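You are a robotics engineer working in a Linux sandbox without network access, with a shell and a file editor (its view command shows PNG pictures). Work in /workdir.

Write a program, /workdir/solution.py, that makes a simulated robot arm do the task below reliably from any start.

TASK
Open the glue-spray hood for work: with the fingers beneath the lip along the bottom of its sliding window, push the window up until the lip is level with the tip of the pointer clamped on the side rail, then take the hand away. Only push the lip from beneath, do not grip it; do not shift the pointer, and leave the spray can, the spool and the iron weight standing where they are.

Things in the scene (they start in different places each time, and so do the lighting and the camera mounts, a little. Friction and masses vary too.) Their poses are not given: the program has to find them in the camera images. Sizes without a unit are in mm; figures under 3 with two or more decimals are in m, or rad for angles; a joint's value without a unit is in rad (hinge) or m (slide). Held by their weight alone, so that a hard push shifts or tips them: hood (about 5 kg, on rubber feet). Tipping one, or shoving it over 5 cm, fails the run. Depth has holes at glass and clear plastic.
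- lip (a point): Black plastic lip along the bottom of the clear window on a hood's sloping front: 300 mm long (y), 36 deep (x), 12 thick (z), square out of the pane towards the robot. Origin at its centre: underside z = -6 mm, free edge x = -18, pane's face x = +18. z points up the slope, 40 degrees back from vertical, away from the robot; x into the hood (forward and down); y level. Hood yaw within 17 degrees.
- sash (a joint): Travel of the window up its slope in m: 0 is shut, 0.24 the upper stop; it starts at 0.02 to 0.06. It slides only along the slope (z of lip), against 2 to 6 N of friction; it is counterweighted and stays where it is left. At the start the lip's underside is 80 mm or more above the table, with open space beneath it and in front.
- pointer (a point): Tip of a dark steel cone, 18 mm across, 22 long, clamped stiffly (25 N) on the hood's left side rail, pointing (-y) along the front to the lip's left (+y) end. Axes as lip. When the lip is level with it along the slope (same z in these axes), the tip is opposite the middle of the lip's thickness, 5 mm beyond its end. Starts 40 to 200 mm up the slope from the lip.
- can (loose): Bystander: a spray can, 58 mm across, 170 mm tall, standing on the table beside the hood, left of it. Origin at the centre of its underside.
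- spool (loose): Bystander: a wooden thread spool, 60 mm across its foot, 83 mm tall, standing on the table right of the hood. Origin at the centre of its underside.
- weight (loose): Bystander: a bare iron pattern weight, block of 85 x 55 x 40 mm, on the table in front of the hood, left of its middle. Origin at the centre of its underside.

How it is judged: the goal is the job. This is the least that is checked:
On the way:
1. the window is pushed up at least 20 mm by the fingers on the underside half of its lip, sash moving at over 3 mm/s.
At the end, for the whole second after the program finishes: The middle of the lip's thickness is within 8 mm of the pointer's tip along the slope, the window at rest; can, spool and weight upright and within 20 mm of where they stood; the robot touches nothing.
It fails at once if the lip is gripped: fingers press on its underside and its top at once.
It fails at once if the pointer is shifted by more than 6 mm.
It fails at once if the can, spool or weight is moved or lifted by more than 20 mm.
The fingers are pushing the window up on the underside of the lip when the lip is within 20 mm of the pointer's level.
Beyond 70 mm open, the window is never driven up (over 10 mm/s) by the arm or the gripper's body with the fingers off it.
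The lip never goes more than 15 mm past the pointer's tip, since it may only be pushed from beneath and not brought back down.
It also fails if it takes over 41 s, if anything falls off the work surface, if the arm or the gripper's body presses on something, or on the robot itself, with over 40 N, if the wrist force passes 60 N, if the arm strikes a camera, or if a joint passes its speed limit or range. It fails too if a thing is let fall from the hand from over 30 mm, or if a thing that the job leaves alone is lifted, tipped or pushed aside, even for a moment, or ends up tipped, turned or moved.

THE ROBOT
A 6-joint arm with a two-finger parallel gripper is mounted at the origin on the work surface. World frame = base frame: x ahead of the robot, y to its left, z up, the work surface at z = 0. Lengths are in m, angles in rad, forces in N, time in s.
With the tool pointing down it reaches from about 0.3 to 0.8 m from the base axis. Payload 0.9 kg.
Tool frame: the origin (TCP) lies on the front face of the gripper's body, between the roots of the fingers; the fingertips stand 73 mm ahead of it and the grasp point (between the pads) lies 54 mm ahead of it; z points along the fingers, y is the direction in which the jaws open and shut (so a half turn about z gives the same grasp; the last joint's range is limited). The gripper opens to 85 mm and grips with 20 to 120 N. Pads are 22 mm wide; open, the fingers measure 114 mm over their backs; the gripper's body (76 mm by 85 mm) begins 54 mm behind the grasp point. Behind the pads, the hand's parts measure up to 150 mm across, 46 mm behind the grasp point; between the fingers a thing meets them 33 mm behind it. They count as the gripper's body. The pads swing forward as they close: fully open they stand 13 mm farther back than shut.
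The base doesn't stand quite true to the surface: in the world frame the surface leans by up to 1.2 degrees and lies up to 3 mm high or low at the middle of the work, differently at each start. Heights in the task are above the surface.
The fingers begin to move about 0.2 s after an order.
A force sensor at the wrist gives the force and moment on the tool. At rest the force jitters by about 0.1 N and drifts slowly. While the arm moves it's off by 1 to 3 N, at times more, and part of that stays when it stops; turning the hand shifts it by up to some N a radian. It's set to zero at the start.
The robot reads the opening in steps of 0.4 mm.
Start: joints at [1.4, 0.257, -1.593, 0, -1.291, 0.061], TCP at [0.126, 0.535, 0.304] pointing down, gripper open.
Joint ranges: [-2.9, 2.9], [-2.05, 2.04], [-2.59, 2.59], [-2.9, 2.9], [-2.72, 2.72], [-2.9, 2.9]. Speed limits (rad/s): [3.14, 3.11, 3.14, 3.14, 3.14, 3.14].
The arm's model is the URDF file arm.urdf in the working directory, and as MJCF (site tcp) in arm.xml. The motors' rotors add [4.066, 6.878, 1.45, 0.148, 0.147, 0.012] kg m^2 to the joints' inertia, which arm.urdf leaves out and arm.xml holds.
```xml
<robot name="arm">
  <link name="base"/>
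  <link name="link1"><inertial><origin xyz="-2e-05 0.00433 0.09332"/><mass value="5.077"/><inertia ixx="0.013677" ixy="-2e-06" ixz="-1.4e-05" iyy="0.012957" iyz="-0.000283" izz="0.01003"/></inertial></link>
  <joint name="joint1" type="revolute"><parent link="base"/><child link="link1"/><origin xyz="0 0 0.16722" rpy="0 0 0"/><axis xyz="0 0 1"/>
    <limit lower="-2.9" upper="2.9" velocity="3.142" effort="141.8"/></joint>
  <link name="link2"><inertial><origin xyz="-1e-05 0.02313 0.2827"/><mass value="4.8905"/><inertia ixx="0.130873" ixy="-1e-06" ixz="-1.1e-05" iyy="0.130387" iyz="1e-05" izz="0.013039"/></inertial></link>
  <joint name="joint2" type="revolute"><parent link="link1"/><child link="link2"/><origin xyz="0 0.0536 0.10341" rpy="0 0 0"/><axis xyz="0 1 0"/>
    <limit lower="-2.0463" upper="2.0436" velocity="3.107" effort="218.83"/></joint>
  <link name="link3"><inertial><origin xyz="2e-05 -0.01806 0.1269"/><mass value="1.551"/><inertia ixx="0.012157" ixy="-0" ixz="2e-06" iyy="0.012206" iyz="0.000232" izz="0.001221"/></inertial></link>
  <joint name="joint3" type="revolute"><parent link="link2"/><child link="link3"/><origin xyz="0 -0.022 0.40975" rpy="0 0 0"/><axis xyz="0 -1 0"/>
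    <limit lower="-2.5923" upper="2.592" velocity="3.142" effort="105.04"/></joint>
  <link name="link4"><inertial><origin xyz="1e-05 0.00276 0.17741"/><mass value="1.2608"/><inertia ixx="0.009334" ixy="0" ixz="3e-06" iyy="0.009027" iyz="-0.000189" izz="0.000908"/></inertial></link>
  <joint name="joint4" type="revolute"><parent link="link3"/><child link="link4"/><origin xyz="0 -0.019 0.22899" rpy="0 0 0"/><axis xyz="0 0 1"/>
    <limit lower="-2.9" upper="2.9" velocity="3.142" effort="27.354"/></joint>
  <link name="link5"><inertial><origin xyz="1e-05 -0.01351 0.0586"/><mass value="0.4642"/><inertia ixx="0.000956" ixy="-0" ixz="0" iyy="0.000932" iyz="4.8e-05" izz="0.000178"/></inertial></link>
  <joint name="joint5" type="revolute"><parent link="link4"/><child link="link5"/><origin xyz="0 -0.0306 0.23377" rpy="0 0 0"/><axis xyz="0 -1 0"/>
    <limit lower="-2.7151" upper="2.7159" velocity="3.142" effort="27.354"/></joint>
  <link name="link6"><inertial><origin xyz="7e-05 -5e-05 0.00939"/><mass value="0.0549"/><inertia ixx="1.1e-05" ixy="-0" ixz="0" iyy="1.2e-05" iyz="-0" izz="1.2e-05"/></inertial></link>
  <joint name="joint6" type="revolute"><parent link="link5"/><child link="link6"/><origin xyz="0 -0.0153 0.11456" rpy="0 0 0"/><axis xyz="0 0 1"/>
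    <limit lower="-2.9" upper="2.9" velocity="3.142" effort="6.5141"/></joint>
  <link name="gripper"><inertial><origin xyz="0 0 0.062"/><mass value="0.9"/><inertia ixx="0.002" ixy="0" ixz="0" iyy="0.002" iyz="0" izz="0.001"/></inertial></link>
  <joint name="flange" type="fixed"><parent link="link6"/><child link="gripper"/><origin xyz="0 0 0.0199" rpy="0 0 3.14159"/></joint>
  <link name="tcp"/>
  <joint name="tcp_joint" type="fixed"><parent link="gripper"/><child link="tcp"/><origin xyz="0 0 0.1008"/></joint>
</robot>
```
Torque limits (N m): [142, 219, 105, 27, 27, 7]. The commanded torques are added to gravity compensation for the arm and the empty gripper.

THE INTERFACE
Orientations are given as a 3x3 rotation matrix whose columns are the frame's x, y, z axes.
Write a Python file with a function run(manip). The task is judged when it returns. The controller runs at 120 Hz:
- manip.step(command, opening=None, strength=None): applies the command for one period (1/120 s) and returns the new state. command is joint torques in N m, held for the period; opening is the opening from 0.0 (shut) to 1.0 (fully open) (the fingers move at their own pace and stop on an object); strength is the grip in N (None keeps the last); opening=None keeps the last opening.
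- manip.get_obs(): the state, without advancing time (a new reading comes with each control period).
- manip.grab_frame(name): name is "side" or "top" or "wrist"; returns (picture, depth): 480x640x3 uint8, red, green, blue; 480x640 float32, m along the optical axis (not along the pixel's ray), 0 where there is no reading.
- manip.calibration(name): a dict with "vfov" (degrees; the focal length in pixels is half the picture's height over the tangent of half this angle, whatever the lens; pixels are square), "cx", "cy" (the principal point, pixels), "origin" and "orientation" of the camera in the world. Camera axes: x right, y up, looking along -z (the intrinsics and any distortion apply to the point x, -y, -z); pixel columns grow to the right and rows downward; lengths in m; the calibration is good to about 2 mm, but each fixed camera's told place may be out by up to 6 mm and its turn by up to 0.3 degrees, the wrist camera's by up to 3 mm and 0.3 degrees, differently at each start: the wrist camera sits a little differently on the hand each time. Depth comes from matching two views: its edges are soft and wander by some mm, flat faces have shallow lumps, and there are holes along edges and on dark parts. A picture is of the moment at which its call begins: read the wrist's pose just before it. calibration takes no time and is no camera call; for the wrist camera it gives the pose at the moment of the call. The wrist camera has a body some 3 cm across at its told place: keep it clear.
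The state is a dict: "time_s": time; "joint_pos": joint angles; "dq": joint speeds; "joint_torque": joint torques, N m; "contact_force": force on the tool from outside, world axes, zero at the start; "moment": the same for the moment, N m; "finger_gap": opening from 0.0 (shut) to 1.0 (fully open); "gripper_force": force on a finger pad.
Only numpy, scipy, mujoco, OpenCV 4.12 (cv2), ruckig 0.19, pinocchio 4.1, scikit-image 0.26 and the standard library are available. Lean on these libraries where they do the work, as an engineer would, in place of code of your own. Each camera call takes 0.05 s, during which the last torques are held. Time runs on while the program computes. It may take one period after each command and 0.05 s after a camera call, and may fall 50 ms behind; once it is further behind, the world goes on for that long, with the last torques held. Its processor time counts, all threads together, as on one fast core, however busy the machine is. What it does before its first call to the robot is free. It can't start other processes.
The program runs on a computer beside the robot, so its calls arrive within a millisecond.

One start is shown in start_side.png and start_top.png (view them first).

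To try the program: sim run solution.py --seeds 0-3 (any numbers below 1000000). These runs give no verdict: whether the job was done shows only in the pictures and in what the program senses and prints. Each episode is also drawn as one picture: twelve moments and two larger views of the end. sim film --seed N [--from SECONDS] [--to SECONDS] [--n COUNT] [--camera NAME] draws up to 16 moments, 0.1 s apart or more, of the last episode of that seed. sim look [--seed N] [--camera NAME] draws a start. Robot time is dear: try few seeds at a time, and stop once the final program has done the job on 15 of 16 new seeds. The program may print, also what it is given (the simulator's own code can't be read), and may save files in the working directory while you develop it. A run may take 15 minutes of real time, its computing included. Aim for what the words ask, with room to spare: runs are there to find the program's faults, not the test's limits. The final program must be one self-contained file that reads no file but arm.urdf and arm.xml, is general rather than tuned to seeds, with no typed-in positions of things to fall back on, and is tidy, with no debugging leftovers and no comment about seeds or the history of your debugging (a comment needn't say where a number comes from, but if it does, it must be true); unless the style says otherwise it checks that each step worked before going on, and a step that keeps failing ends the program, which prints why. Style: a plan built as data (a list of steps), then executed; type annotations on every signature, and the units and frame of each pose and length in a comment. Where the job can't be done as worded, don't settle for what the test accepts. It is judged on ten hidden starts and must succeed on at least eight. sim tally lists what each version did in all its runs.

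View /workdir/start_side.png

View /workdir/start_top.png

```bash
cd /workdir; ls -la; cat arm.xml; sim --help; nproc
```

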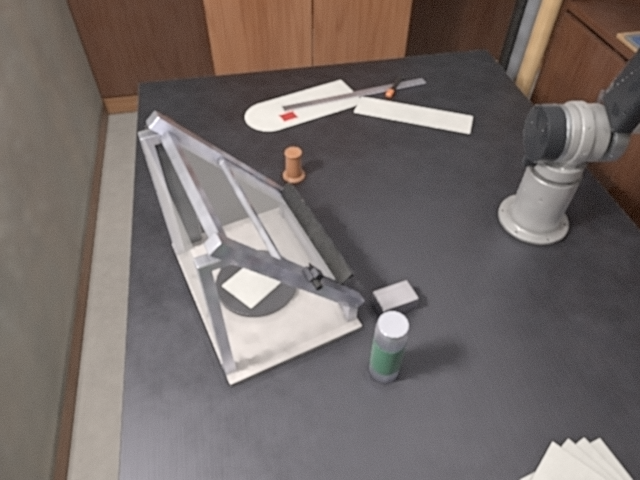

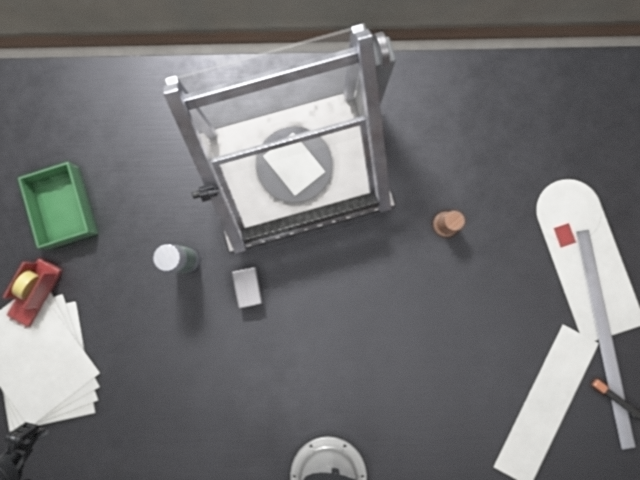

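```text
total 792
drwxr-xr-x  3 agent agent   4096 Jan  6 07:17 .
drwxr-xr-x 23 root  root    4096 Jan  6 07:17 ..
-rw-r--r--  1 agent agent   3042 Jan  1  1970 arm.urdf
-rw-r--r--  1 agent agent   2078 Jan  1  1970 arm.xml
drwxr-xr-x  2 agent agent   4096 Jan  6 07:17 pics
-rw-r--r--  1 agent agent 418163 Jan  1  1970 start_side.png
-rw-r--r--  1 agent agent 365269 Jan  1  1970 start_top.png
<mujoco model="arm">
  <compiler angle="radian" eulerseq="XYZ"/>
  <worldbody>
    <body name="link1" pos="0 0 0.16722" euler="0 0 0">
      <joint name="joint1" axis="0 0 1" range="-2.9 2.9" armature="4.07"/>
      <inertial pos="-2e-05 0.00433 0.09332" mass="5.077" fullinertia="0.013677 0.012957 0.01003 -2e-06 -1.4e-05 -0.000283"/>
      <body name="link2" pos="0 0.0536 0.10341" euler="0 0 0">
        <joint name="joint2" axis="0 1 0" range="-2.0463 2.0436" armature="6.88"/>
        <inertial pos="-1e-05 0.02313 0.2827" mass="4.8905" fullinertia="0.130873 0.130387 0.013039 -1e-06 -1.1e-05 1e-05"/>
        <body name="link3" pos="0 -0.022 0.40975" euler="0 0 0">
          <joint name="joint3" axis="0 -1 0" range="-2.5923 2.592" armature="1.45"/>
          <inertial pos="2e-05 -0.01806 0.1269" mass="1.551" fullinertia="0.012157 0.012206 0.001221 -0 2e-06 0.000232"/>
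          <body name="link4" pos="0 -0.019 0.22899" euler="0 0 0">
            <joint name="joint4" axis="0 0 1" range="-2.9 2.9" armature="0.148"/>
            <inertial pos="1e-05 0.00276 0.17741" mass="1.2608" fullinertia="0.009334 0.009027 0.000908 0 3e-06 -0.000189"/>
            <body name="link5" pos="0 -0.0306 0.23377" euler="0 0 0">
              <joint name="joint5" axis="0 -1 0" range="-2.7151 2.7159" armature="0.147"/>
              <inertial pos="1e-05 -0.01351 0.0586" mass="0.4642" fullinertia="0.000956 0.000932 0.000178 -0 0 4.8e-05"/>
              <body name="link6" pos="0 -0.0153 0.11456" euler="0 0 0">
                <joint name="joint6" axis="0 0 1" range="-2.9 2.9" armature="0.0121"/>
                <inertial pos="7e-05 -5e-05 0.00939" mass="0.0549" fullinertia="1.1e-05 1.2e-05 1.2e-05 -0 0 -0"/>
                <body name="gripper" pos="0 0 0.0199" euler="0 0 3.14159">
                  <inertial pos="0 0 0.062" mass="0.9" diaginertia="0.002 0.002 0.001"/>
                  <site name="tcp" pos="0 0 0.1008"/>
                </body>
              </body>
            </body>
          </body>
        </body>
      </body>
    </body>
  </worldbody>
</mujoco>usage: sim [-h] {run,look,film,tally} ...

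positional arguments:
  {run,look,film,tally}

options:
  -h, --help            show this help message and exit
4
```

```bash
cd /workdir; sim run --help; sim look --help; sim film --help; sim tally --help; for s in 1 2 3; do sim look --seed $s; done; ls pics; python -V; python -c "import matplotlib; print(matplotlib.__version__)"
```

```text
usage: sim run [-h] [--seeds SEEDS] [--film] program

positional arguments:
  program

options:
  -h, --help     show this help message and exit
  --seeds SEEDS
  --film
usage: sim look [-h] [--seed SEED] [--camera CAMERA]

options:
  -h, --help       show this help message and exit
  --seed SEED
  --camera CAMERA
usage: sim film [-h] [--seed SEED] [--from START] [--to STOP] [--n N]
                [--camera CAMERA]

options:
  -h, --help       show this help message and exit
  --seed SEED
  --from START
  --to STOP
  --n N
  --camera CAMERA
usage: sim tally [-h] [program]

positional arguments:
  program

options:
  -h, --help  show this help message and exit
picture: /workdir/pics/look_1.png
picture: /workdir/pics/look_2.png
picture: /workdir/pics/look_3.png
look_1.png
look_2.png
look_3.png
Python 3.13.15
Traceback (most recent call last):
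  File "<string>", line 1, in <module>
    import matplotlib; print(matplotlib.__version__)
    ^^^^^^^^^^^^^^^^^
ModuleNotFoundError: No module named 'matplotlib'
```

View /workdir/pics/look_1.png

View /workdir/pics/look_2.png

View /workdir/pics/look_3.png

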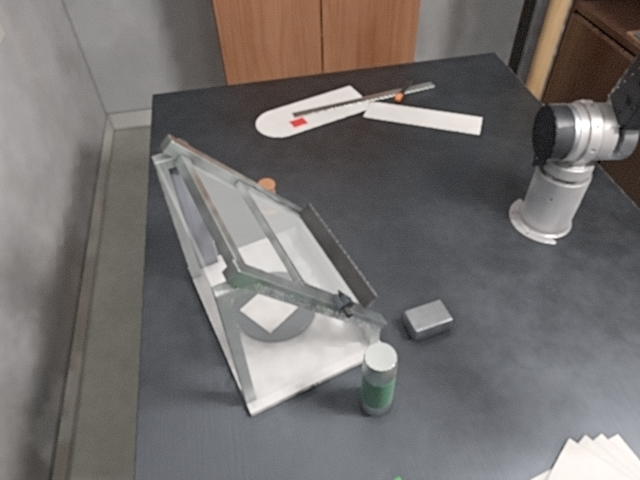

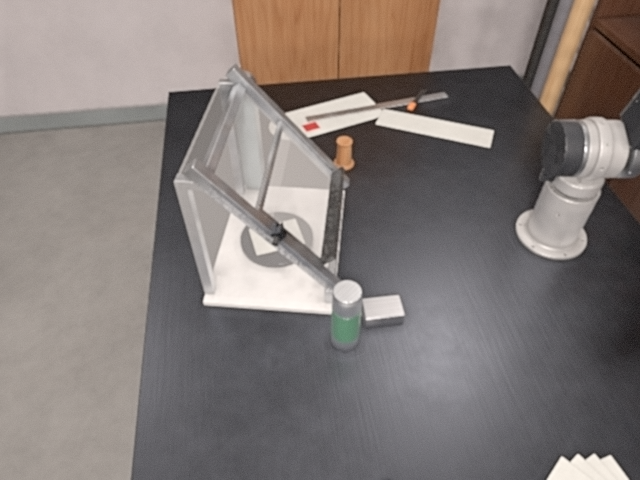

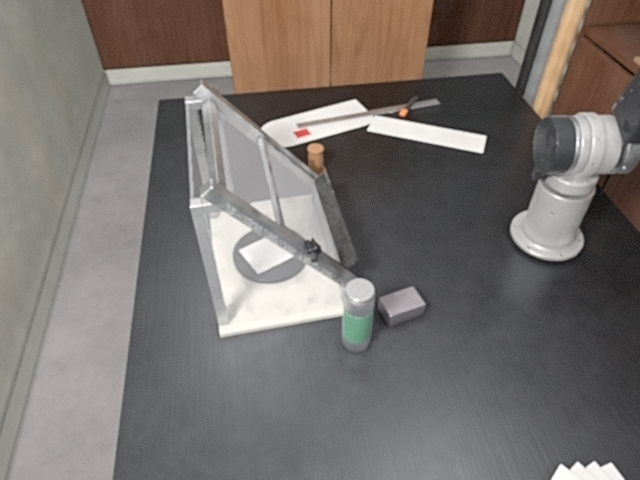

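```bash
cd /workdir; mkdir -p dev data; cat > dev/grab.py <<'E'
import numpy as np, pickle, time, os
def run(m):
    d={}
    for n in ["top","side","wrist"]:
        c=m.calibration(n); d[n]=(c,)+tuple(m.grab_frame(n))
        print(n,c)
    d['obs']=m.get_obs(); print(d['obs'])
    k=len([f for f in os.listdir('/workdir/data') if f.startswith('g')])
    pickle.dump(d,open(f'/workdir/data/g{time.time():.3f}.pkl','wb'))
E
time sim run dev/grab.py --seeds 0-3; ls data pics
```

```text
seed 0: ran (1.45 s)
  peaks (forces smoothed over 0.04 s; joint_speed as a share of its limit): {'wrist_N': 0.04, 'joint_speed': 0.0}
  printed:
    top {'vfov': 49.73085770486642, 'cx': 312.864120044564, 'cy': 231.46255314653476, 'origin': array([ 0.45866878, -0.00542384,  1.21960664]), 'orientation': array([[-0.00734866,  0.99561528, -0.09325346],
           [-0.99993224, -0.00815827, -0.00830356],
           [-0.00902794,  0.09318612,  0.99560778]])}
    side {'vfov': 50.29673191430837, 'cx': 327.8634510658909, 'cy': 237.12537984476094, 'origin': array([0.71587929, 0.77065483, 0.91414552]), 'orientation': array([[-0.98469026, -0.11430583,  0.13160267],
           [ 0.17336721, -0.72075397,  0.67116133],
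           [ 0.01813549,  0.68370161,  0.7295363 ]])}
    wrist {'vfov': 57.967507137203334, 'cx': 313.83218502864264, 'cy': 236.2914803897972, 'origin': array([0.127826  , 0.60671516, 0.3726041 ]), 'orientation': array([[ 0.97332571,  0.22060706,  0.0630046 ],
           [-0.22942535,  0.93466235,  0.27160689],
           [ 0.00103037, -0.27881682,  0.96034375]])}
    {'time_s': 0.15, 'joint_pos': array([ 1.39960001e+00,  2.57658178e-01, -1.59395772e+00,  6.76182530e-05,
           -1.29109641e+00,  6.06001341e-02]), 'dq': array([-3.69345660e-04,  6.75021225e-05,  7.68501286e-04,  9.44561876e-04,
           -1.01439925e-03,  6.16145278e-04]), 'joint_torque': array([ 8.95500511e-02, -2.08913408e+01,  1.28145627e+01, -6.00168448e-01,
           -5.58393122e-03, -4.60779951e-02]), 'contact_force': array([-0.0153821 ,  0.10953097, -0.1229911 ]), 'moment': array([ 0.00096779, -0.00390001,  0.00117341]), 'gripper_force': 0.0, 'finger_gap': 1.0012997658079623}
seed 1: ran (1.45 s)
  peaks (forces smoothed over 0.04 s; joint_speed as a share of its limit): {'wrist_N': 0.03, 'joint_speed': 0.0}
  printed:
    top {'vfov': 49.73085770486642, 'cx': 312.864120044564, 'cy': 231.46255314653476, 'origin': array([0.46126795, 0.02008464, 1.23975298]), 'orientation': array([[-2.01303809e-02,  9.96035677e-01, -8.66469703e-02],
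           [-9.99796480e-01, -2.01697966e-02,  4.20637407e-04],
           [-1.32868191e-03,  8.66378036e-02,  9.96238990e-01]])}
    side {'vfov': 50.29673191430837, 'cx': 327.8634510658909, 'cy': 237.12537984476094, 'origin': array([0.7302989 , 0.79611758, 0.91376143]), 'orientation': array([[-0.97799018, -0.15008045,  0.14495193],
           [ 0.20864689, -0.70775543,  0.6749435 ],
           [ 0.00129469,  0.69033189,  0.72349168]])}
    wrist {'vfov': 57.967507137203334, 'cx': 313.83218502864264, 'cy': 236.2914803897972, 'origin': array([0.12781751, 0.60671531, 0.37260643]), 'orientation': array([[ 0.97332767,  0.22059825,  0.06300525],
           [-0.22941708,  0.9346649 ,  0.27160508],
           [ 0.00102681, -0.27881522,  0.96034422]])}
    {'time_s': 0.15, 'joint_pos': array([ 1.39961014e+00,  2.57650616e-01, -1.59395979e+00,  7.52262128e-05,
           -1.29110106e+00,  6.06001489e-02]), 'dq': array([-0.00101623,  0.00232212, -0.00128675,  0.00040186, -0.00122468,
           -0.00194676]), 'joint_torque': array([-3.98953559e-01, -2.05930114e+01,  1.29133152e+01, -7.41220212e-01,
            2.66293375e-02, -2.38367328e-03]), 'contact_force': array([ 0.12082146, -0.0232437 , -0.0206033 ]), 'moment': array([ 0.00290306, -0.00143812,  0.00325094]), 'gripper_force': 0.0, 'finger_gap': 1.0012997658079623}
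seed 2: ran (1.45 s)
  peaks (forces smoothed over 0.04 s; joint_speed as a share of its limit): {'wrist_N': 0.04, 'joint_speed': 0.0}
  printed:
    top {'vfov': 49.73085770486642, 'cx': 312.864120044564, 'cy': 231.46255314653476, 'origin': array([0.44779754, 0.01843331, 1.24260668]), 'orientation': array([[ 0.01450192,  0.99466438, -0.10213946],
           [-0.99981815,  0.01569011,  0.01083921],
           [ 0.01238395,  0.1019637 ,  0.99471103]])}
    side {'vfov': 50.29673191430837, 'cx': 327.8634510658909, 'cy': 237.12537984476094, 'origin': array([0.70808867, 0.78593904, 0.94996106]), 'orientation': array([[-0.98743819, -0.11608279,  0.10719423],
           [ 0.15800179, -0.7302298 ,  0.66468027],
           [ 0.00111848,  0.67326757,  0.73939809]])}
    wrist {'vfov': 57.967507137203334, 'cx': 313.83218502864264, 'cy': 236.2914803897972, 'origin': array([0.12782546, 0.60671593, 0.37260173]), 'orientation': array([[ 0.9733252 ,  0.22060932,  0.06300457],
           [-0.22942751,  0.93466154,  0.27160785],
           [ 0.00103128, -0.27881774,  0.96034348]])}
    {'time_s': 0.15, 'joint_pos': array([ 1.39960039e+00,  2.57660505e-01, -1.59395670e+00,  6.69265190e-05,
           -1.29109811e+00,  6.05968394e-02]), 'dq': array([-0.0017755 ,  0.00097632,  0.00117354, -0.00077383,  0.00140073,
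           -0.00075339]), 'joint_torque': array([  0.0432375 , -20.91906204,  12.88747489,  -0.59937749,
            -0.09137084,  -0.04457958]), 'contact_force': array([-0.06814177,  0.00825025,  0.02002662]), 'moment': array([0.00019603, 0.00458471, 0.00010516]), 'gripper_force': 0.0, 'finger_gap': 1.0012997658079623}
seed 3: ran (1.45 s)
  peaks (forces smoothed over 0.04 s; joint_speed as a share of its limit): {'wrist_N': 0.02, 'joint_speed': 0.0}
  printed:
    top {'vfov': 49.73085770486642, 'cx': 312.864120044564, 'cy': 231.46255314653476, 'origin': array([0.44054408, 0.01173211, 1.23989944]), 'orientation': array([[ 0.02359974,  0.99582635, -0.08816425],
           [-0.99962675,  0.02229149, -0.01579415],
           [-0.01376292,  0.08850408,  0.99598073]])}
    side {'vfov': 50.29673191430837, 'cx': 327.8634510658909, 'cy': 237.12537984476094, 'origin': array([0.67712074, 0.7994229 , 0.90850432]), 'orientation': array([[-0.98512414, -0.13058057,  0.1117101 ],
           [ 0.17134799, -0.69704602,  0.6962519 ],
           [-0.01304989,  0.70503585,  0.70905158]])}
    wrist {'vfov': 57.967507137203334, 'cx': 313.83218502864264, 'cy': 236.2914803897972, 'origin': array([0.12783339, 0.6067142 , 0.37260398]), 'orientation': array([[ 0.97332331,  0.22061812,  0.06300299],
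           [-0.22943553,  0.93465997,  0.27160647],
           [ 0.00103494, -0.27881603,  0.96034397]])}
    {'time_s': 0.15, 'joint_pos': array([ 1.39958783e+00,  2.57658646e-01, -1.59395693e+00,  6.44599268e-05,
           -1.29109486e+00,  6.06002549e-02]), 'dq': array([-0.00087731, -0.0008712 ,  0.00076492,  0.00091881,  0.00053645,
           -0.0001737 ]), 'joint_torque': array([  0.43114635, -20.81230645,  12.75902569,  -0.46826983,
             0.03618325,   0.07510244]), 'contact_force': array([ 0.0386317 , -0.06634625, -0.11671454]), 'moment': array([ 0.00165387,  0.00345925, -0.00230113]), 'gripper_force': 0.0, 'finger_gap': 1.0012997658079623}
4 run
data:
g1799219890.894.pkl
g1799219890.907.pkl
g1799219890.969.pkl
g1799219891.192.pkl

pics:
look_1.png
look_2.png
look_3.png

real	0m2.586s
user	0m0.021s
sys	0m0.004s
```

```bash
cd /workdir; cat > dev/v.py <<'E'
import numpy as np, pickle, glob, cv2
def cloud(c,d):
    f=240/np.tan(np.radians(c['vfov'])/2)
    v,u=np.mgrid[:480,:640]
    p=np.stack([(u-c['cx'])/f*d,-(v-c['cy'])/f*d,-d],-1)
    return p@c['orientation'].T+c['origin']
def col(z,lo,hi,m):
    im=cv2.applyColorMap((np.clip((z-lo)/(hi-lo),0,1)*255).astype(np.uint8),cv2.COLORMAP_TURBO); im[~m]=0; return im
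if __name__=='__main__':
  rows=[]
  for f in sorted(glob.glob('data/g*.pkl'))[:2]:
    d=pickle.load(open(f,'rb'))
    for n in ['top','side']:
        c,im,z=d[n]; P=cloud(c,z)
        rows.append(np.hstack([im[...,::-1],col(P[...,2],-.02,.45,z>0)]))
  cv2.imwrite('pics/a.png',np.vstack(rows))
  c,im,z=d['wrist']; cv2.imwrite('pics/b.png',np.hstack([im[...,::-1],col(z,0,.5,z>0)]))
E
python dev/v.py
```

View /workdir/pics/a.png

View /workdir/pics/b.png

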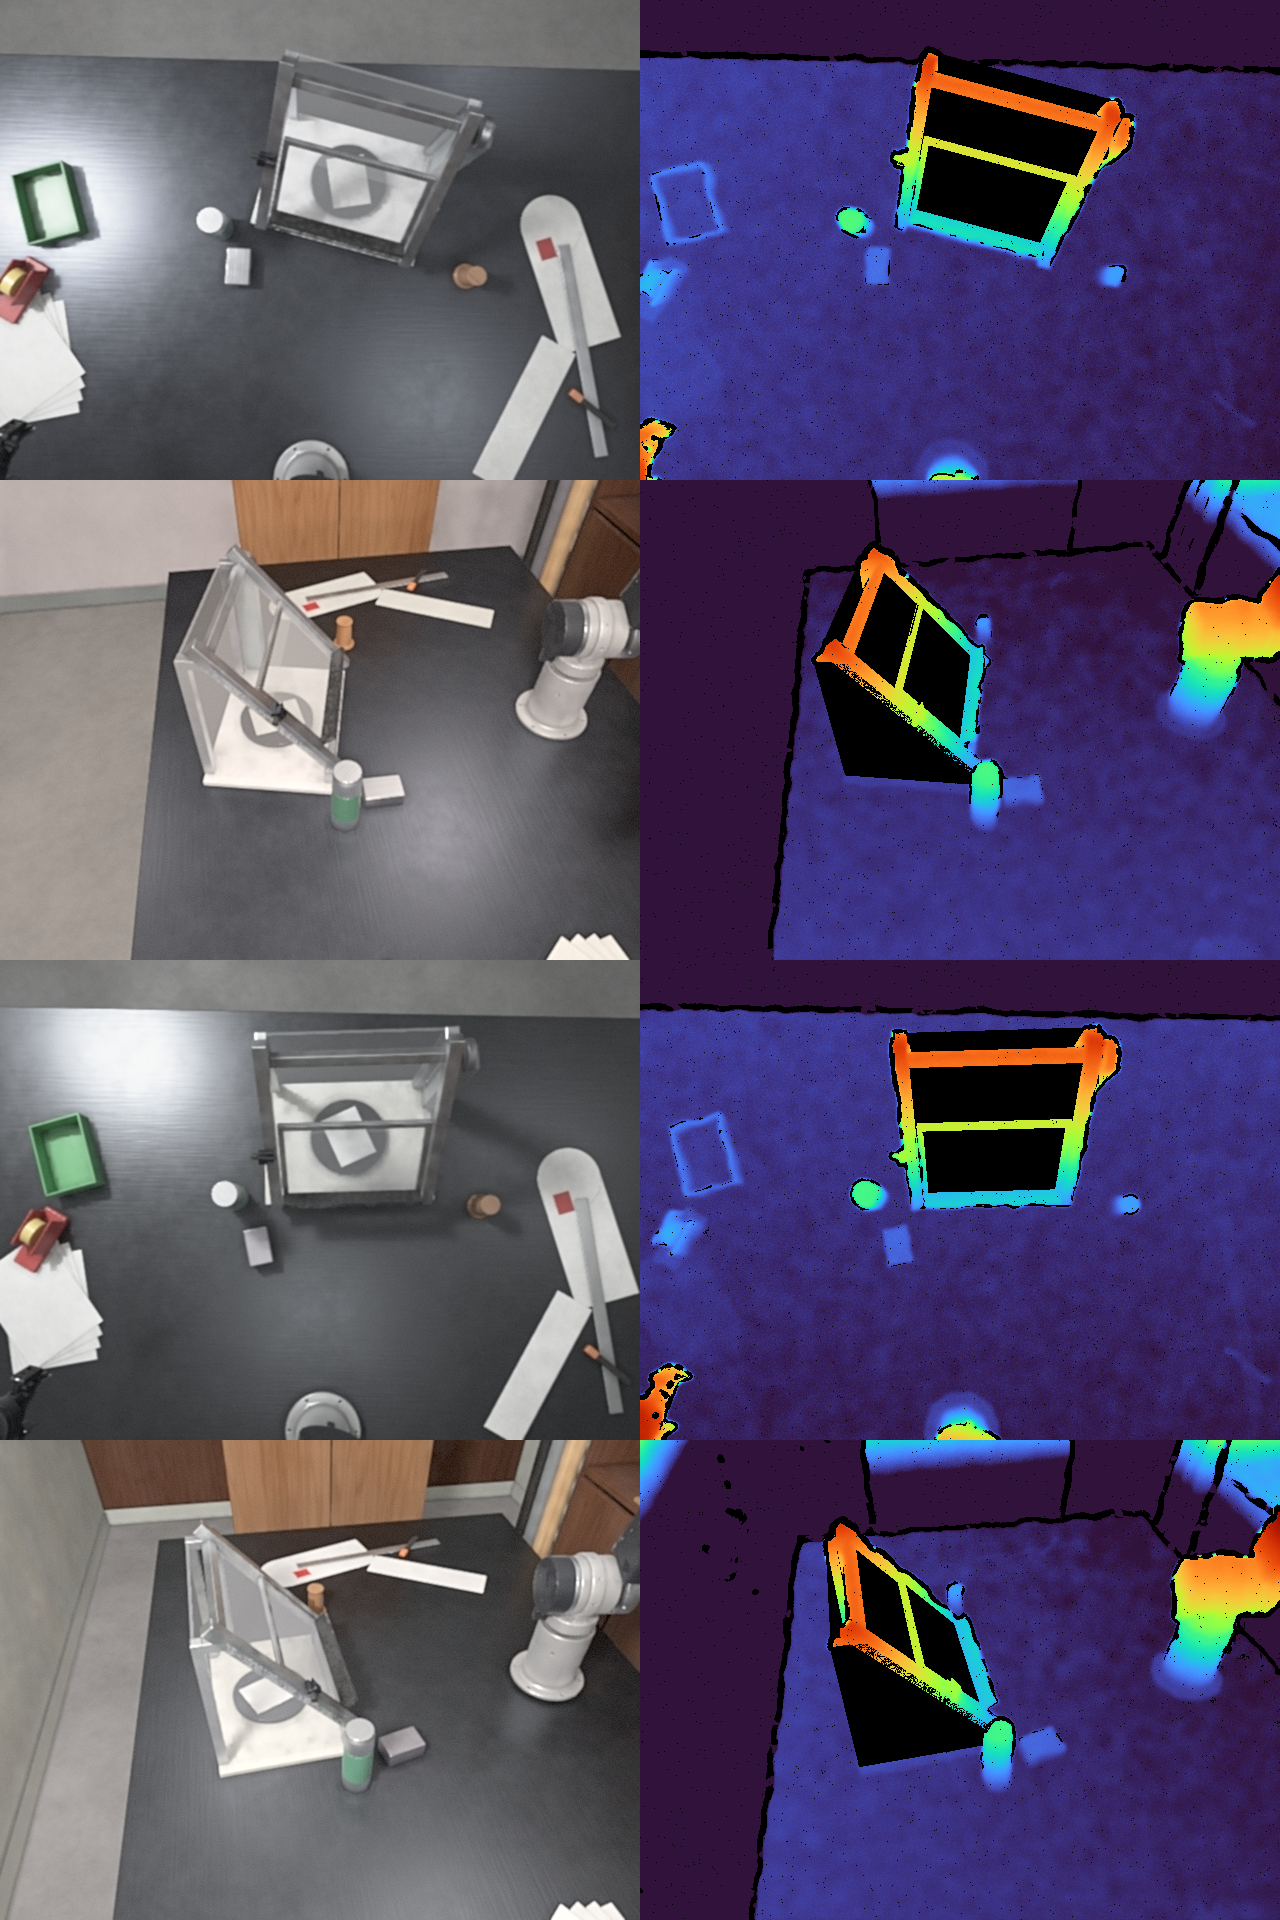

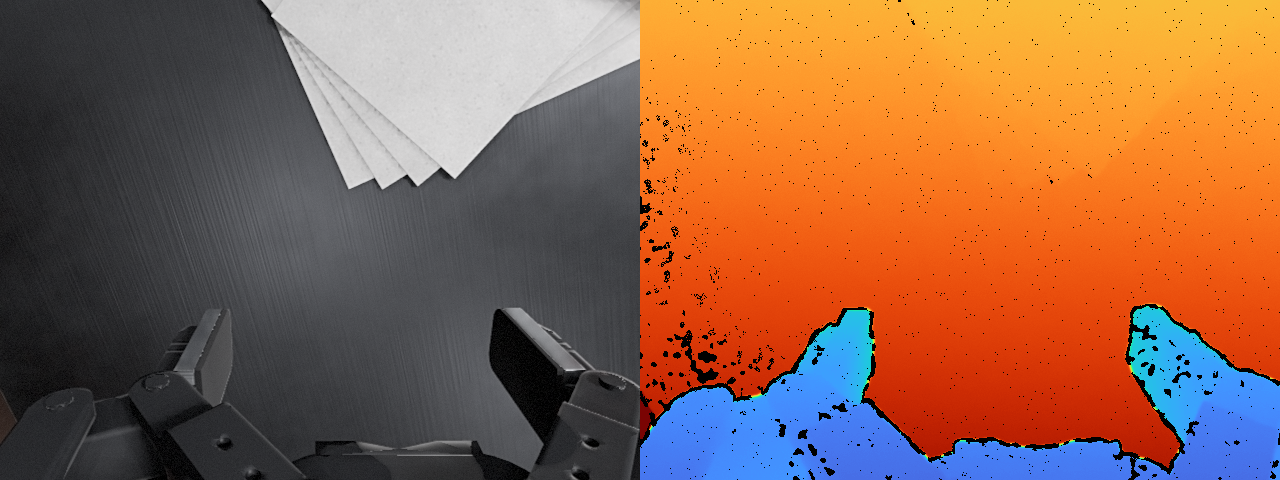

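```bash
cd /workdir; cat > dev/v2.py <<'E'
import numpy as np, pickle, glob, cv2, mujoco
from v import *
from scipy import ndimage as ni
np.set_printoptions(precision=4,suppress=True)
def table(P,z):
    Q=P[(z>0)&(abs(P[...,2])<.03)&(P[...,0]>.15)&(P[...,0]<.85)&(abs(P[...,1])<.5)][::7]
    A=np.c_[Q[:,:2],np.ones(len(Q))]; k=np.ones(len(Q),bool)
    for t in [.01,.005,.004]:
        w=np.linalg.lstsq(A[k],Q[k,2],rcond=None)[0]; k=abs(A@w-Q[:,2])<t
    return w
def scat(a,b,c,ra,rb,s=1500):
    W=int((ra[1]-ra[0])*s);H=int((rb[1]-rb[0])*s)
    im=np.full((H,W,3),255,np.uint8)
    for x in np.arange(np.ceil(ra[0]/.02)*.02,ra[1],.02):
        u=int((x-ra[0])*s); im[:,min(u,W-1)]=225
        if round(x*100)%10==0: im[:,min(u,W-1)]=170;cv2.putText(im,f'{x*1000:.0f}',(u,12),0,.4,(0,0,0))
    for x in np.arange(np.ceil(rb[0]/.02)*.02,rb[1],.02):
        u=int((rb[1]-x)*s); im[min(u,H-1)]=225
        if round(x*100)%10==0: im[min(u,H-1)]=170;cv2.putText(im,f'{x*1000:.0f}',(0,u),0,.4,(0,0,0))
    u=((a-ra[0])*s).astype(int);v=((rb[1]-b)*s).astype(int);k=(u>=0)&(u<W-1)&(v>=0)&(v<H-1)
    for i in (0,1):
      for j in (0,1): im[v[k]+i,u[k]+j]=c[k]
    return im
if __name__=='__main__':
  rows=[]
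  for f in sorted(glob.glob('data/g*.pkl')):
    d=pickle.load(open(f,'rb'))
    c,im,z=d['top']; P=cloud(c,z); w=table(P,z)
    h=P[...,2]-P[...,:2]@w[:2]-w[2]
    m=(z>0)&(h>.06)&(P[...,0]>.3)&(abs(P[...,1])<.45)
    l,n=ni.label(m); m=l==np.bincount(l[m]).argmax()
    Q=P[m]; C=im[m]
    k=np.ones(len(Q),bool)
    for t in [.03,.015,.01,.006,.005]:
        o=Q[k].mean(0); n=np.linalg.svd(Q[k]-o,full_matrices=False)[2][2]; k=abs((Q-o)@n)<t
    n*=np.sign(n[0]); up=np.r_[-w[:2],1]; up/=np.linalg.norm(up)
    y=np.cross(up,n);y/=np.linalg.norm(y); zz=np.cross(n,y)
    print(w,o,np.degrees(np.arcsin(n@up)),np.degrees(np.arctan2(-y[0],y[1])))
    L=(Q-o)@np.c_[n,y,zz]
    rows.append(np.hstack([scat(-L[:,1],L[:,2],col(-L[:,0][:,None],-.03,.04,np.ones((len(L),1),bool))[:,0],(-.25,.25),(-.3,.25),1200),scat(L[:,0],L[:,2],col(L[:,1][:,None],-.2,.2,np.ones((len(L),1),bool))[:,0],(-.08,.08),(-.3,.25),1200)]))
  cv2.imwrite('pics/a.png',np.vstack([np.hstack(rows[:2]),np.hstack(rows[2:])]))
  M=mujoco.MjModel.from_xml_path('arm.xml');D=mujoco.MjData(M);D.qpos[:]=d['obs']['joint_pos'];mujoco.mj_forward(M,D)
  R=D.site_xmat[0].reshape(3,3);c=d['wrist'][0]
  print(R,R.T@(c['origin']-D.site_xpos[0]),R.T@c['orientation'])
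E
python dev/v2.py
```

View /workdir/pics/a.png

```text
[ 0.006   0.0142 -0.0051] [ 0.6867 -0.0971  0.2542] -42.974530729396974 -13.827872309071038
[ 0.0194  0.0023 -0.0122] [ 0.6715 -0.068   0.2524] -43.12920713699843 2.7265436551169375
[-0.0187  0.0043  0.0074] [0.6988 0.1436 0.248 ] -42.903611601176706 16.155288283209558
[-0.0002  0.0123  0.0096] [ 0.7101 -0.1029  0.264 ] -42.91874504186728 -16.883127307135172
[[ 0.2297  0.9733 -0.0003]
 [ 0.9733 -0.2297 -0.0011]
 [-0.0011  0.     -1.    ]] [ 0.07   -0.015  -0.0693] [[ 0.0003  0.9607  0.2777]
 [ 1.     -0.     -0.0011]
 [-0.001   0.2777 -0.9607]]
```

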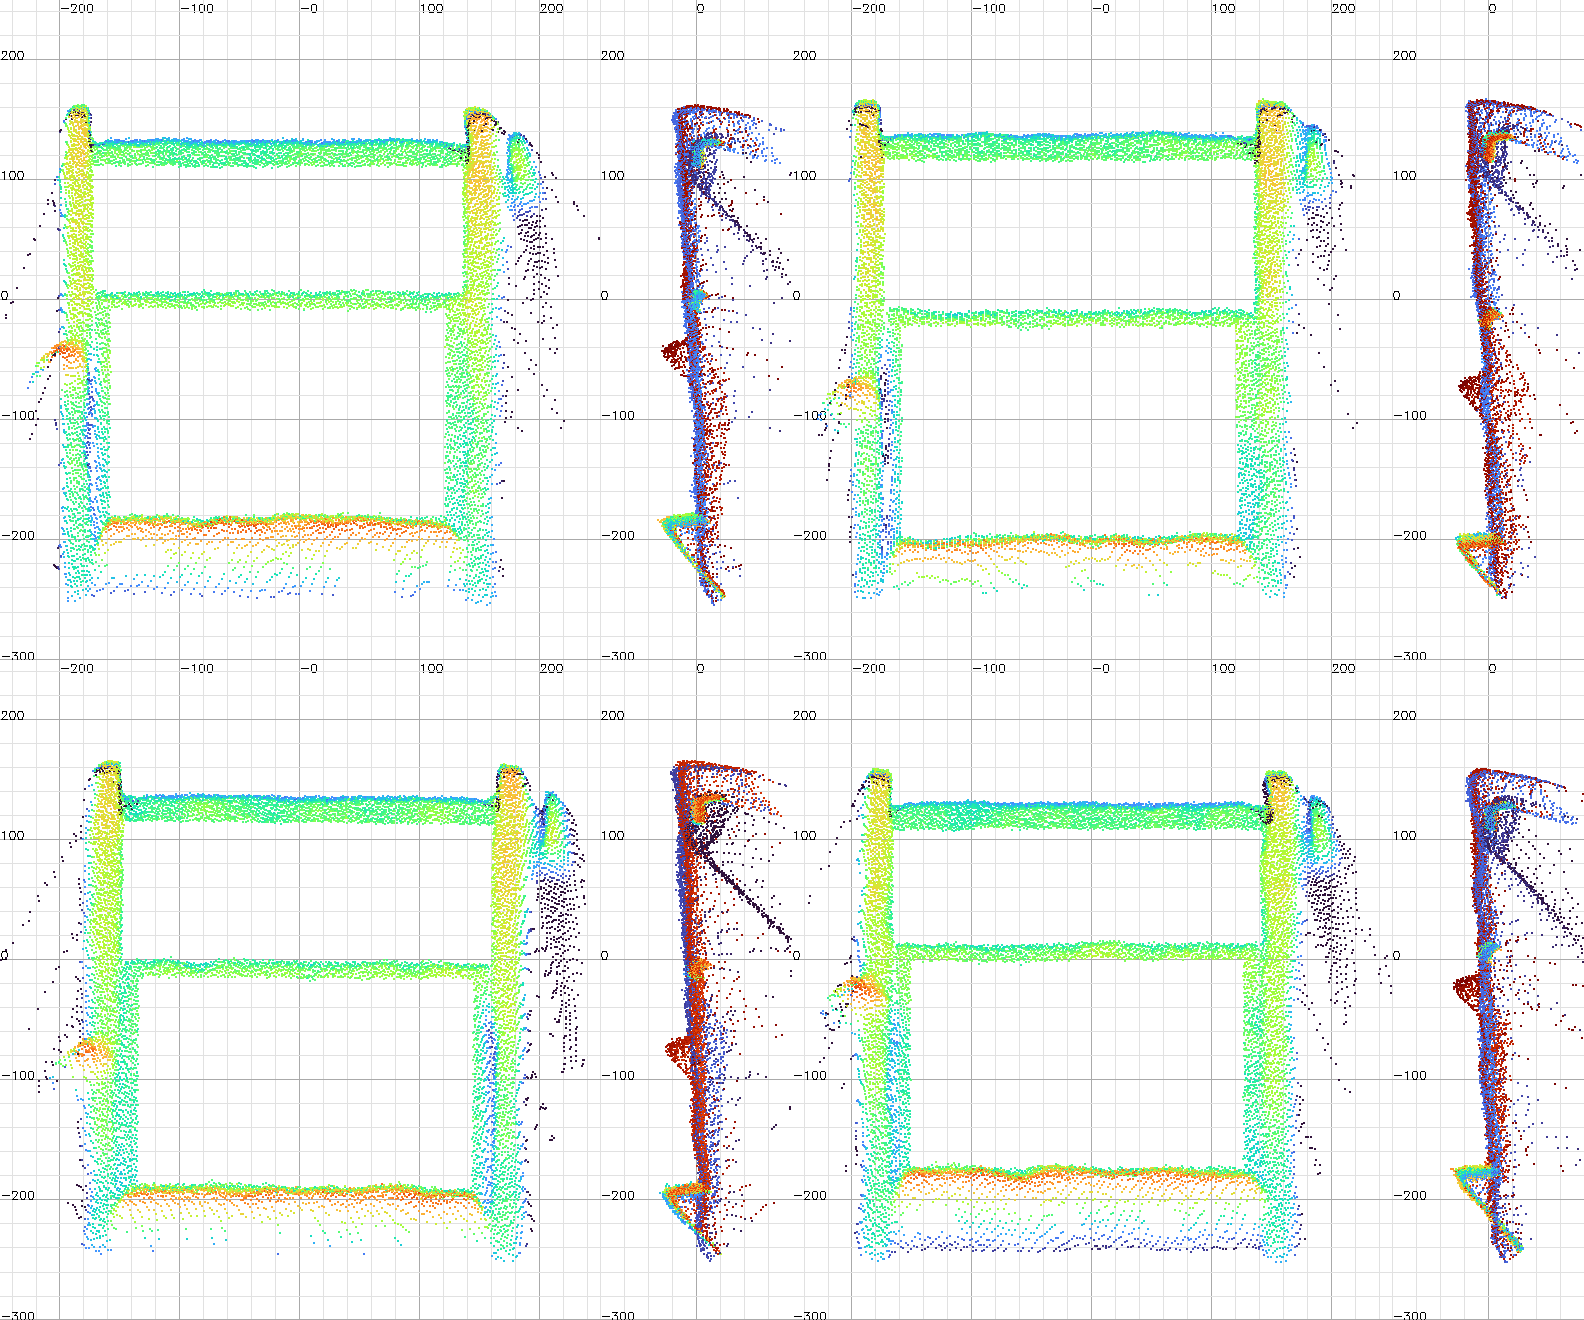

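```bash
cd /workdir; cat > dev/base.py <<'E'
"""Raise the glue-spray hood's window until its lip is level with the pointer."""
from __future__ import annotations

from dataclasses import dataclass, replace
from typing import Any, Callable

import cv2
import mujoco
import numpy as np
from ruckig import InputParameter, Ruckig, Trajectory
from scipy import ndimage, optimize

Array = np.ndarray
DT = 1 / 120
SLOPE = np.radians(40)
TIP = np.array([0.0, 0.0, 0.073])

class StepFailed(Exception):
    pass

def unit(v): return v/np.linalg.norm(v)

@dataclass(frozen=True)
class Frame:
    origin: Array
    axes: Array
    def local(self, p): return (p - self.origin) @ self.axes
    def world(self, p): return self.origin + np.asarray(p) @ self.axes.T

@dataclass(frozen=True)
class Shot:
    image: Array
    depth: Array
    camera: Frame
    focal: float
    centre: Array
    def points(self, stride=1):
        v, u = np.mgrid[:480:stride, :640:stride]
        d = self.depth[::stride, ::stride]
        return self.camera.world(np.stack([(u-self.centre[0])/self.focal*d, (self.centre[1]-v)/self.focal*d, -d], -1))
    def pixels(self,p):
        c=self.camera.local(p)
        return self.centre+self.focal*c[...,:2]/-c[...,2:]*[1,-1]

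class Arm:
    KP, KD, KI = 900.0, 50.0, 5000.0
    def __init__(self, manip):
        self.model = mujoco.MjModel.from_xml_path("arm.xml")
        self.model.opt.gravity[:] = 0
        self.data = mujoco.MjData(self.model)
        self.manip = manip
        self.obs = manip.get_obs()
        self.target = np.array(self.obs["joint_pos"])
        self.integral = np.zeros(6)
        self.opening = 1.0
        self.log=[]
    def tool(self, q=None):
        self.data.qpos[:] = self.obs["joint_pos"] if q is None else q
        mujoco.mj_kinematics(self.model, self.data)
        return Frame(self.data.site_xpos[0].copy(), self.data.site_xmat[0].reshape(3, 3).copy())
    def solve(self, point, goal, up, seed):
        q = seed.copy(); free=[0,1,2,4,5]
        jp, jr = np.zeros((3, 6)), np.zeros((3, 6))
        for _ in range(60):
            tool = self.tool(q); at = tool.world(point)
            err = np.r_[goal - at, np.cross(tool.axes[:, 0], up) @ tool.axes[:, 1:]]
            if np.linalg.norm(err) < 1e-6:
                if np.all(np.abs(q) < self.model.jnt_range[:, 1] - 0.03): return q
                break
            mujoco.mj_comPos(self.model, self.data)
            mujoco.mj_jac(self.model, self.data, jp, jr, at, self.model.site_bodyid[0])
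            dq = np.linalg.solve(np.vstack([jp, tool.axes[:, 1:].T @ jr])[:, free], err)
            q[free] += dq * min(1, 0.3 / np.abs(dq).max())
        raise StepFailed(f"out of reach {goal} {q}")
    def tick(self, q, v, a):
        e = q - self.obs["joint_pos"]
        self.integral = np.clip(self.integral + e * DT * self.KI, -10, 10)
        self.data.qpos[:] = self.obs["joint_pos"]; self.data.qvel[:] = v
        self.data.qacc[:] = a + self.KP * e + self.KD * (v - self.obs["dq"]) + self.integral
        mujoco.mj_inverse(self.model, self.data)
        tau=self.data.qfrc_inverse.copy()
        self.obs = self.manip.step(tau, opening=self.opening)
        self.target = q
        self.log.append(np.r_[self.obs['time_s'],q,self.obs['joint_pos'],tau,self.obs['contact_force'],self.obs['dq']])
    def hold(self, s):
        for _ in range(round(s / DT)): self.tick(self.target, np.zeros(6), np.zeros(6))
    def profile(self, a, b, v, acc):
        n=len(a); i=InputParameter(n); i.current_position=a; i.target_position=b
        i.max_velocity=[v]*n; i.max_acceleration=[acc]*n; i.max_jerk=[acc*6]*n
        from ruckig import Synchronization
        i.synchronization=Synchronization.Phase
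        t=Trajectory(n); Ruckig(n).calculate(i,t)
        return [np.array(t.at_time(min(k*DT,t.duration))) for k in range(1,int(t.duration/DT)+2)]
    def swing(self, goal):
        for q,v,a in self.profile(self.target, goal, 1.0, 2.0): self.tick(q,v,a)
    def line(self, goal, up, speed):
        start=self.tool(self.target).world(TIP); L=np.linalg.norm(goal-start); v0=np.zeros(6)
        for s in self.profile([0.],[L],speed,0.4):
            q=self.solve(TIP,start+(goal-start)*s[0,0]/L,up,self.target)
            v=(q-self.target)/DT
            self.tick(q,v,(v-v0)/DT); v0=v
    def shoot(self, name):
        c = self.manip.calibration(name); im, d = self.manip.grab_frame(name)
        self.obs=self.manip.get_obs()
        return Shot(im, d, Frame(np.array(c["origin"]), np.array(c["orientation"])), 240/np.tan(np.radians(c["vfov"])/2), np.array([c["cx"], c["cy"]]))

def fit_plane(p, tols):
    k=np.ones(len(p),bool)
    for t in tols:
        o=p[k].mean(0); n=np.linalg.eigh(np.cov(p[k].T))[1][:,0]; k=abs((p-o)@n)<t
    return o, n*np.sign(n[2])

def survey(shot):
    P=shot.points(); ok=shot.depth>0
    r=np.hypot(P[...,0],P[...,1])
    o,up=fit_plane(P[ok&(abs(P[...,2])<.03)&(r<.85)&(r>.2)][::11],[.01,.005,.004,.004])
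    h=(P-o)@up
    l,n=ndimage.label(ok&(h>.06)&(r>.3))
    Q=P[l==np.bincount(l[l>0]).argmax()]
    c,n=fit_plane(Q,[.03,.015,.01,.006,.005,.005])
    y=unit(np.cross(n,up)); f=np.cross(y,up)
    F=Frame(c,np.c_[f*np.cos(SLOPE)-up*np.sin(SLOPE),y,f*np.sin(SLOPE)+up*np.cos(SLOPE)])
    L=F.local(Q)
    # rails
    front=L[abs(L[:,0])<.02]
    lo,hi=np.percentile(front[:,1],[3,97]); mid=(lo+hi)/2
    rails=front[(abs(abs(front[:,1]-mid)-.167)<.008)]
    x=np.median(rails[:,0])
    L=L-[x,mid,0]
    lip=L[(abs(L[:,1])<.12)&(L[:,0]<-.004)&(L[:,0]>-.03)&(L[:,2]<-.08)]
    zl=np.percentile(lip[:,2],70)-.006
    p=L[(L[:,1]>.15)&(L[:,1]<.2)&(L[:,0]<-.012)&(L[:,2]>zl+.02)&(L[:,2]<zl+.23)]
    zp=np.median(p[:,2])
    print('survey',x,mid,hi-lo,zl,zp-zl,len(lip),len(p))
    return Frame(F.world([x-.012,mid,zl]),F.axes), zp-zl, (o,up)
E
cp dev/base.py dev/look.py; cat >> dev/look.py <<'E'
def run(m):
    import pickle,time
    np.set_printoptions(precision=4,suppress=True)
    a=Arm(m); a.opening=0.
    a.hold(.05)
    sh=[a.shoot('top')]
    F,zp,tb=survey(sh[0]); print(F, a.manip.get_obs()['time_s'])
    a.obs=m.get_obs()
    up=F.axes[:,2]
    cam=a.tool().local(m.calibration('wrist')['origin'])
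    seed=np.array([0,0,-2.,0,0,0.])
    qs=[]
    for p in [[-.24,.12,zp+.04],[-.2,.14,zp+.02],[-.22,.1,.07],[-.2,0.015,.05]]:
        q=a.solve(cam,F.world(p),up,seed); print(q, a.tool(q).world(TIP), F.axes.T@a.tool(q).axes[:,2])
        a.swing(q); a.hold(.3); qs.append(a.obs['joint_pos']); print(a.obs['time_s'],a.obs['joint_pos']-q); sh.append(a.shoot('wrist'))
    d=dict(shots=[(s.image,s.depth,s.camera.origin,s.camera.axes,s.focal,s.centre) for s in sh],F=(F.origin,F.axes),zp=zp,log=np.array(a.log),qs=qs)
    pickle.dump(d,open(f'/workdir/data/l{F.origin[0]:.4f}.pkl','wb'))
E
cat > dev/t0.py <<'E'
from base import *
import pickle,glob
np.set_printoptions(precision=3,suppress=True)
class M:
    def get_obs(s): return dict(joint_pos=np.array([1.4,.257,-1.593,0,-1.291,.061]))
a=Arm(M())
for f in sorted(glob.glob('data/g*.pkl')):
    c,im,d=pickle.load(open(f,'rb'))['top']
    s=Shot(im, d, Frame(np.array(c["origin"]), np.array(c["orientation"])), 240/np.tan(np.radians(c["vfov"])/2), np.array([c["cx"], c["cy"]]))
    F,zp,_=survey(s); print(F.origin)
    q0=a.target
    for p in [[-.24,.12,zp+.04],[-.2,.14,zp+.02],[-.22,.1,.07],[-.2,0.015,.05]]:
        q=a.solve(np.array([.07,-.015,-.069]),F.world(p),F.axes[:,2],np.array([0,0,-2.,0,0,0.])); print(q,a.tool(q).world(TIP), F.axes.T@a.tool(q).axes[:,2], min(a.tool(q0+t*(q-q0)).world(TIP)[2] for t in np.linspace(0,1,20)));q0=q
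E
python dev/t0.py
```

```text
survey -0.005188978113892599 0.009090875604450196 0.36661774562216765 -0.18883720751258323 0.14778630643712778 1374 116
[ 0.56  -0.053  0.121]
[ 0.215 -0.139 -2.19   0.    -0.159  0.298] [0.594 0.095 0.279] [ 0.939  0.345 -0.   ] 0.22563232056389793
[ 0.235 -0.013 -2.179  0.    -0.039  0.31 ] [0.617 0.114 0.238] [ 0.932  0.361 -0.   ] 0.2383750112363231
[ 0.238 -0.107 -2.442  0.     0.13   0.312] [0.532 0.095 0.176] [ 0.932  0.364 -0.   ] 0.17562906345701879
[ 0.045 -0.101 -2.506  0.     0.162  0.194] [ 0.512 -0.01   0.143] [ 0.977  0.212 -0.   ] 0.14314355815082871
survey -0.005687432348700264 0.010807656427681597 0.36562484765298464 -0.20785008285327405 0.13352641873130314 1215 100
[ 0.529 -0.063  0.104]
[ 0.172 -0.331 -2.396  0.    -0.18   0.08 ] [0.513 0.055 0.246] [ 0.995  0.097 -0.   ] 0.22591060124628587
[ 0.213 -0.19  -2.399  0.    -0.033  0.105] [0.53  0.081 0.205] [ 0.992  0.129 -0.   ] 0.20537582575184662
Traceback (most recent call last):
  File "/workdir/dev/t0.py", line 13, in <module>
    q=a.solve(np.array([.07,-.015,-.069]),F.world(p),F.axes[:,2],np.array([0,0,-2.,0,0,0.])); print(q,a.tool(q).world(TIP), F.axes.T@a.tool(q).axes[:,2], min(a.tool(q0+t*(q-q0)).world(TIP)[2] for t in np.linspace(0,1,20)));q0=q
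  File "/workdir/dev/base.py", line 74, in solve
    raise StepFailed(f"out of reach {goal} {q}")
base.StepFailed: out of reach [0.397 0.031 0.297] [ 0.133 -0.274 -2.606  0.     0.084  0.056]
```

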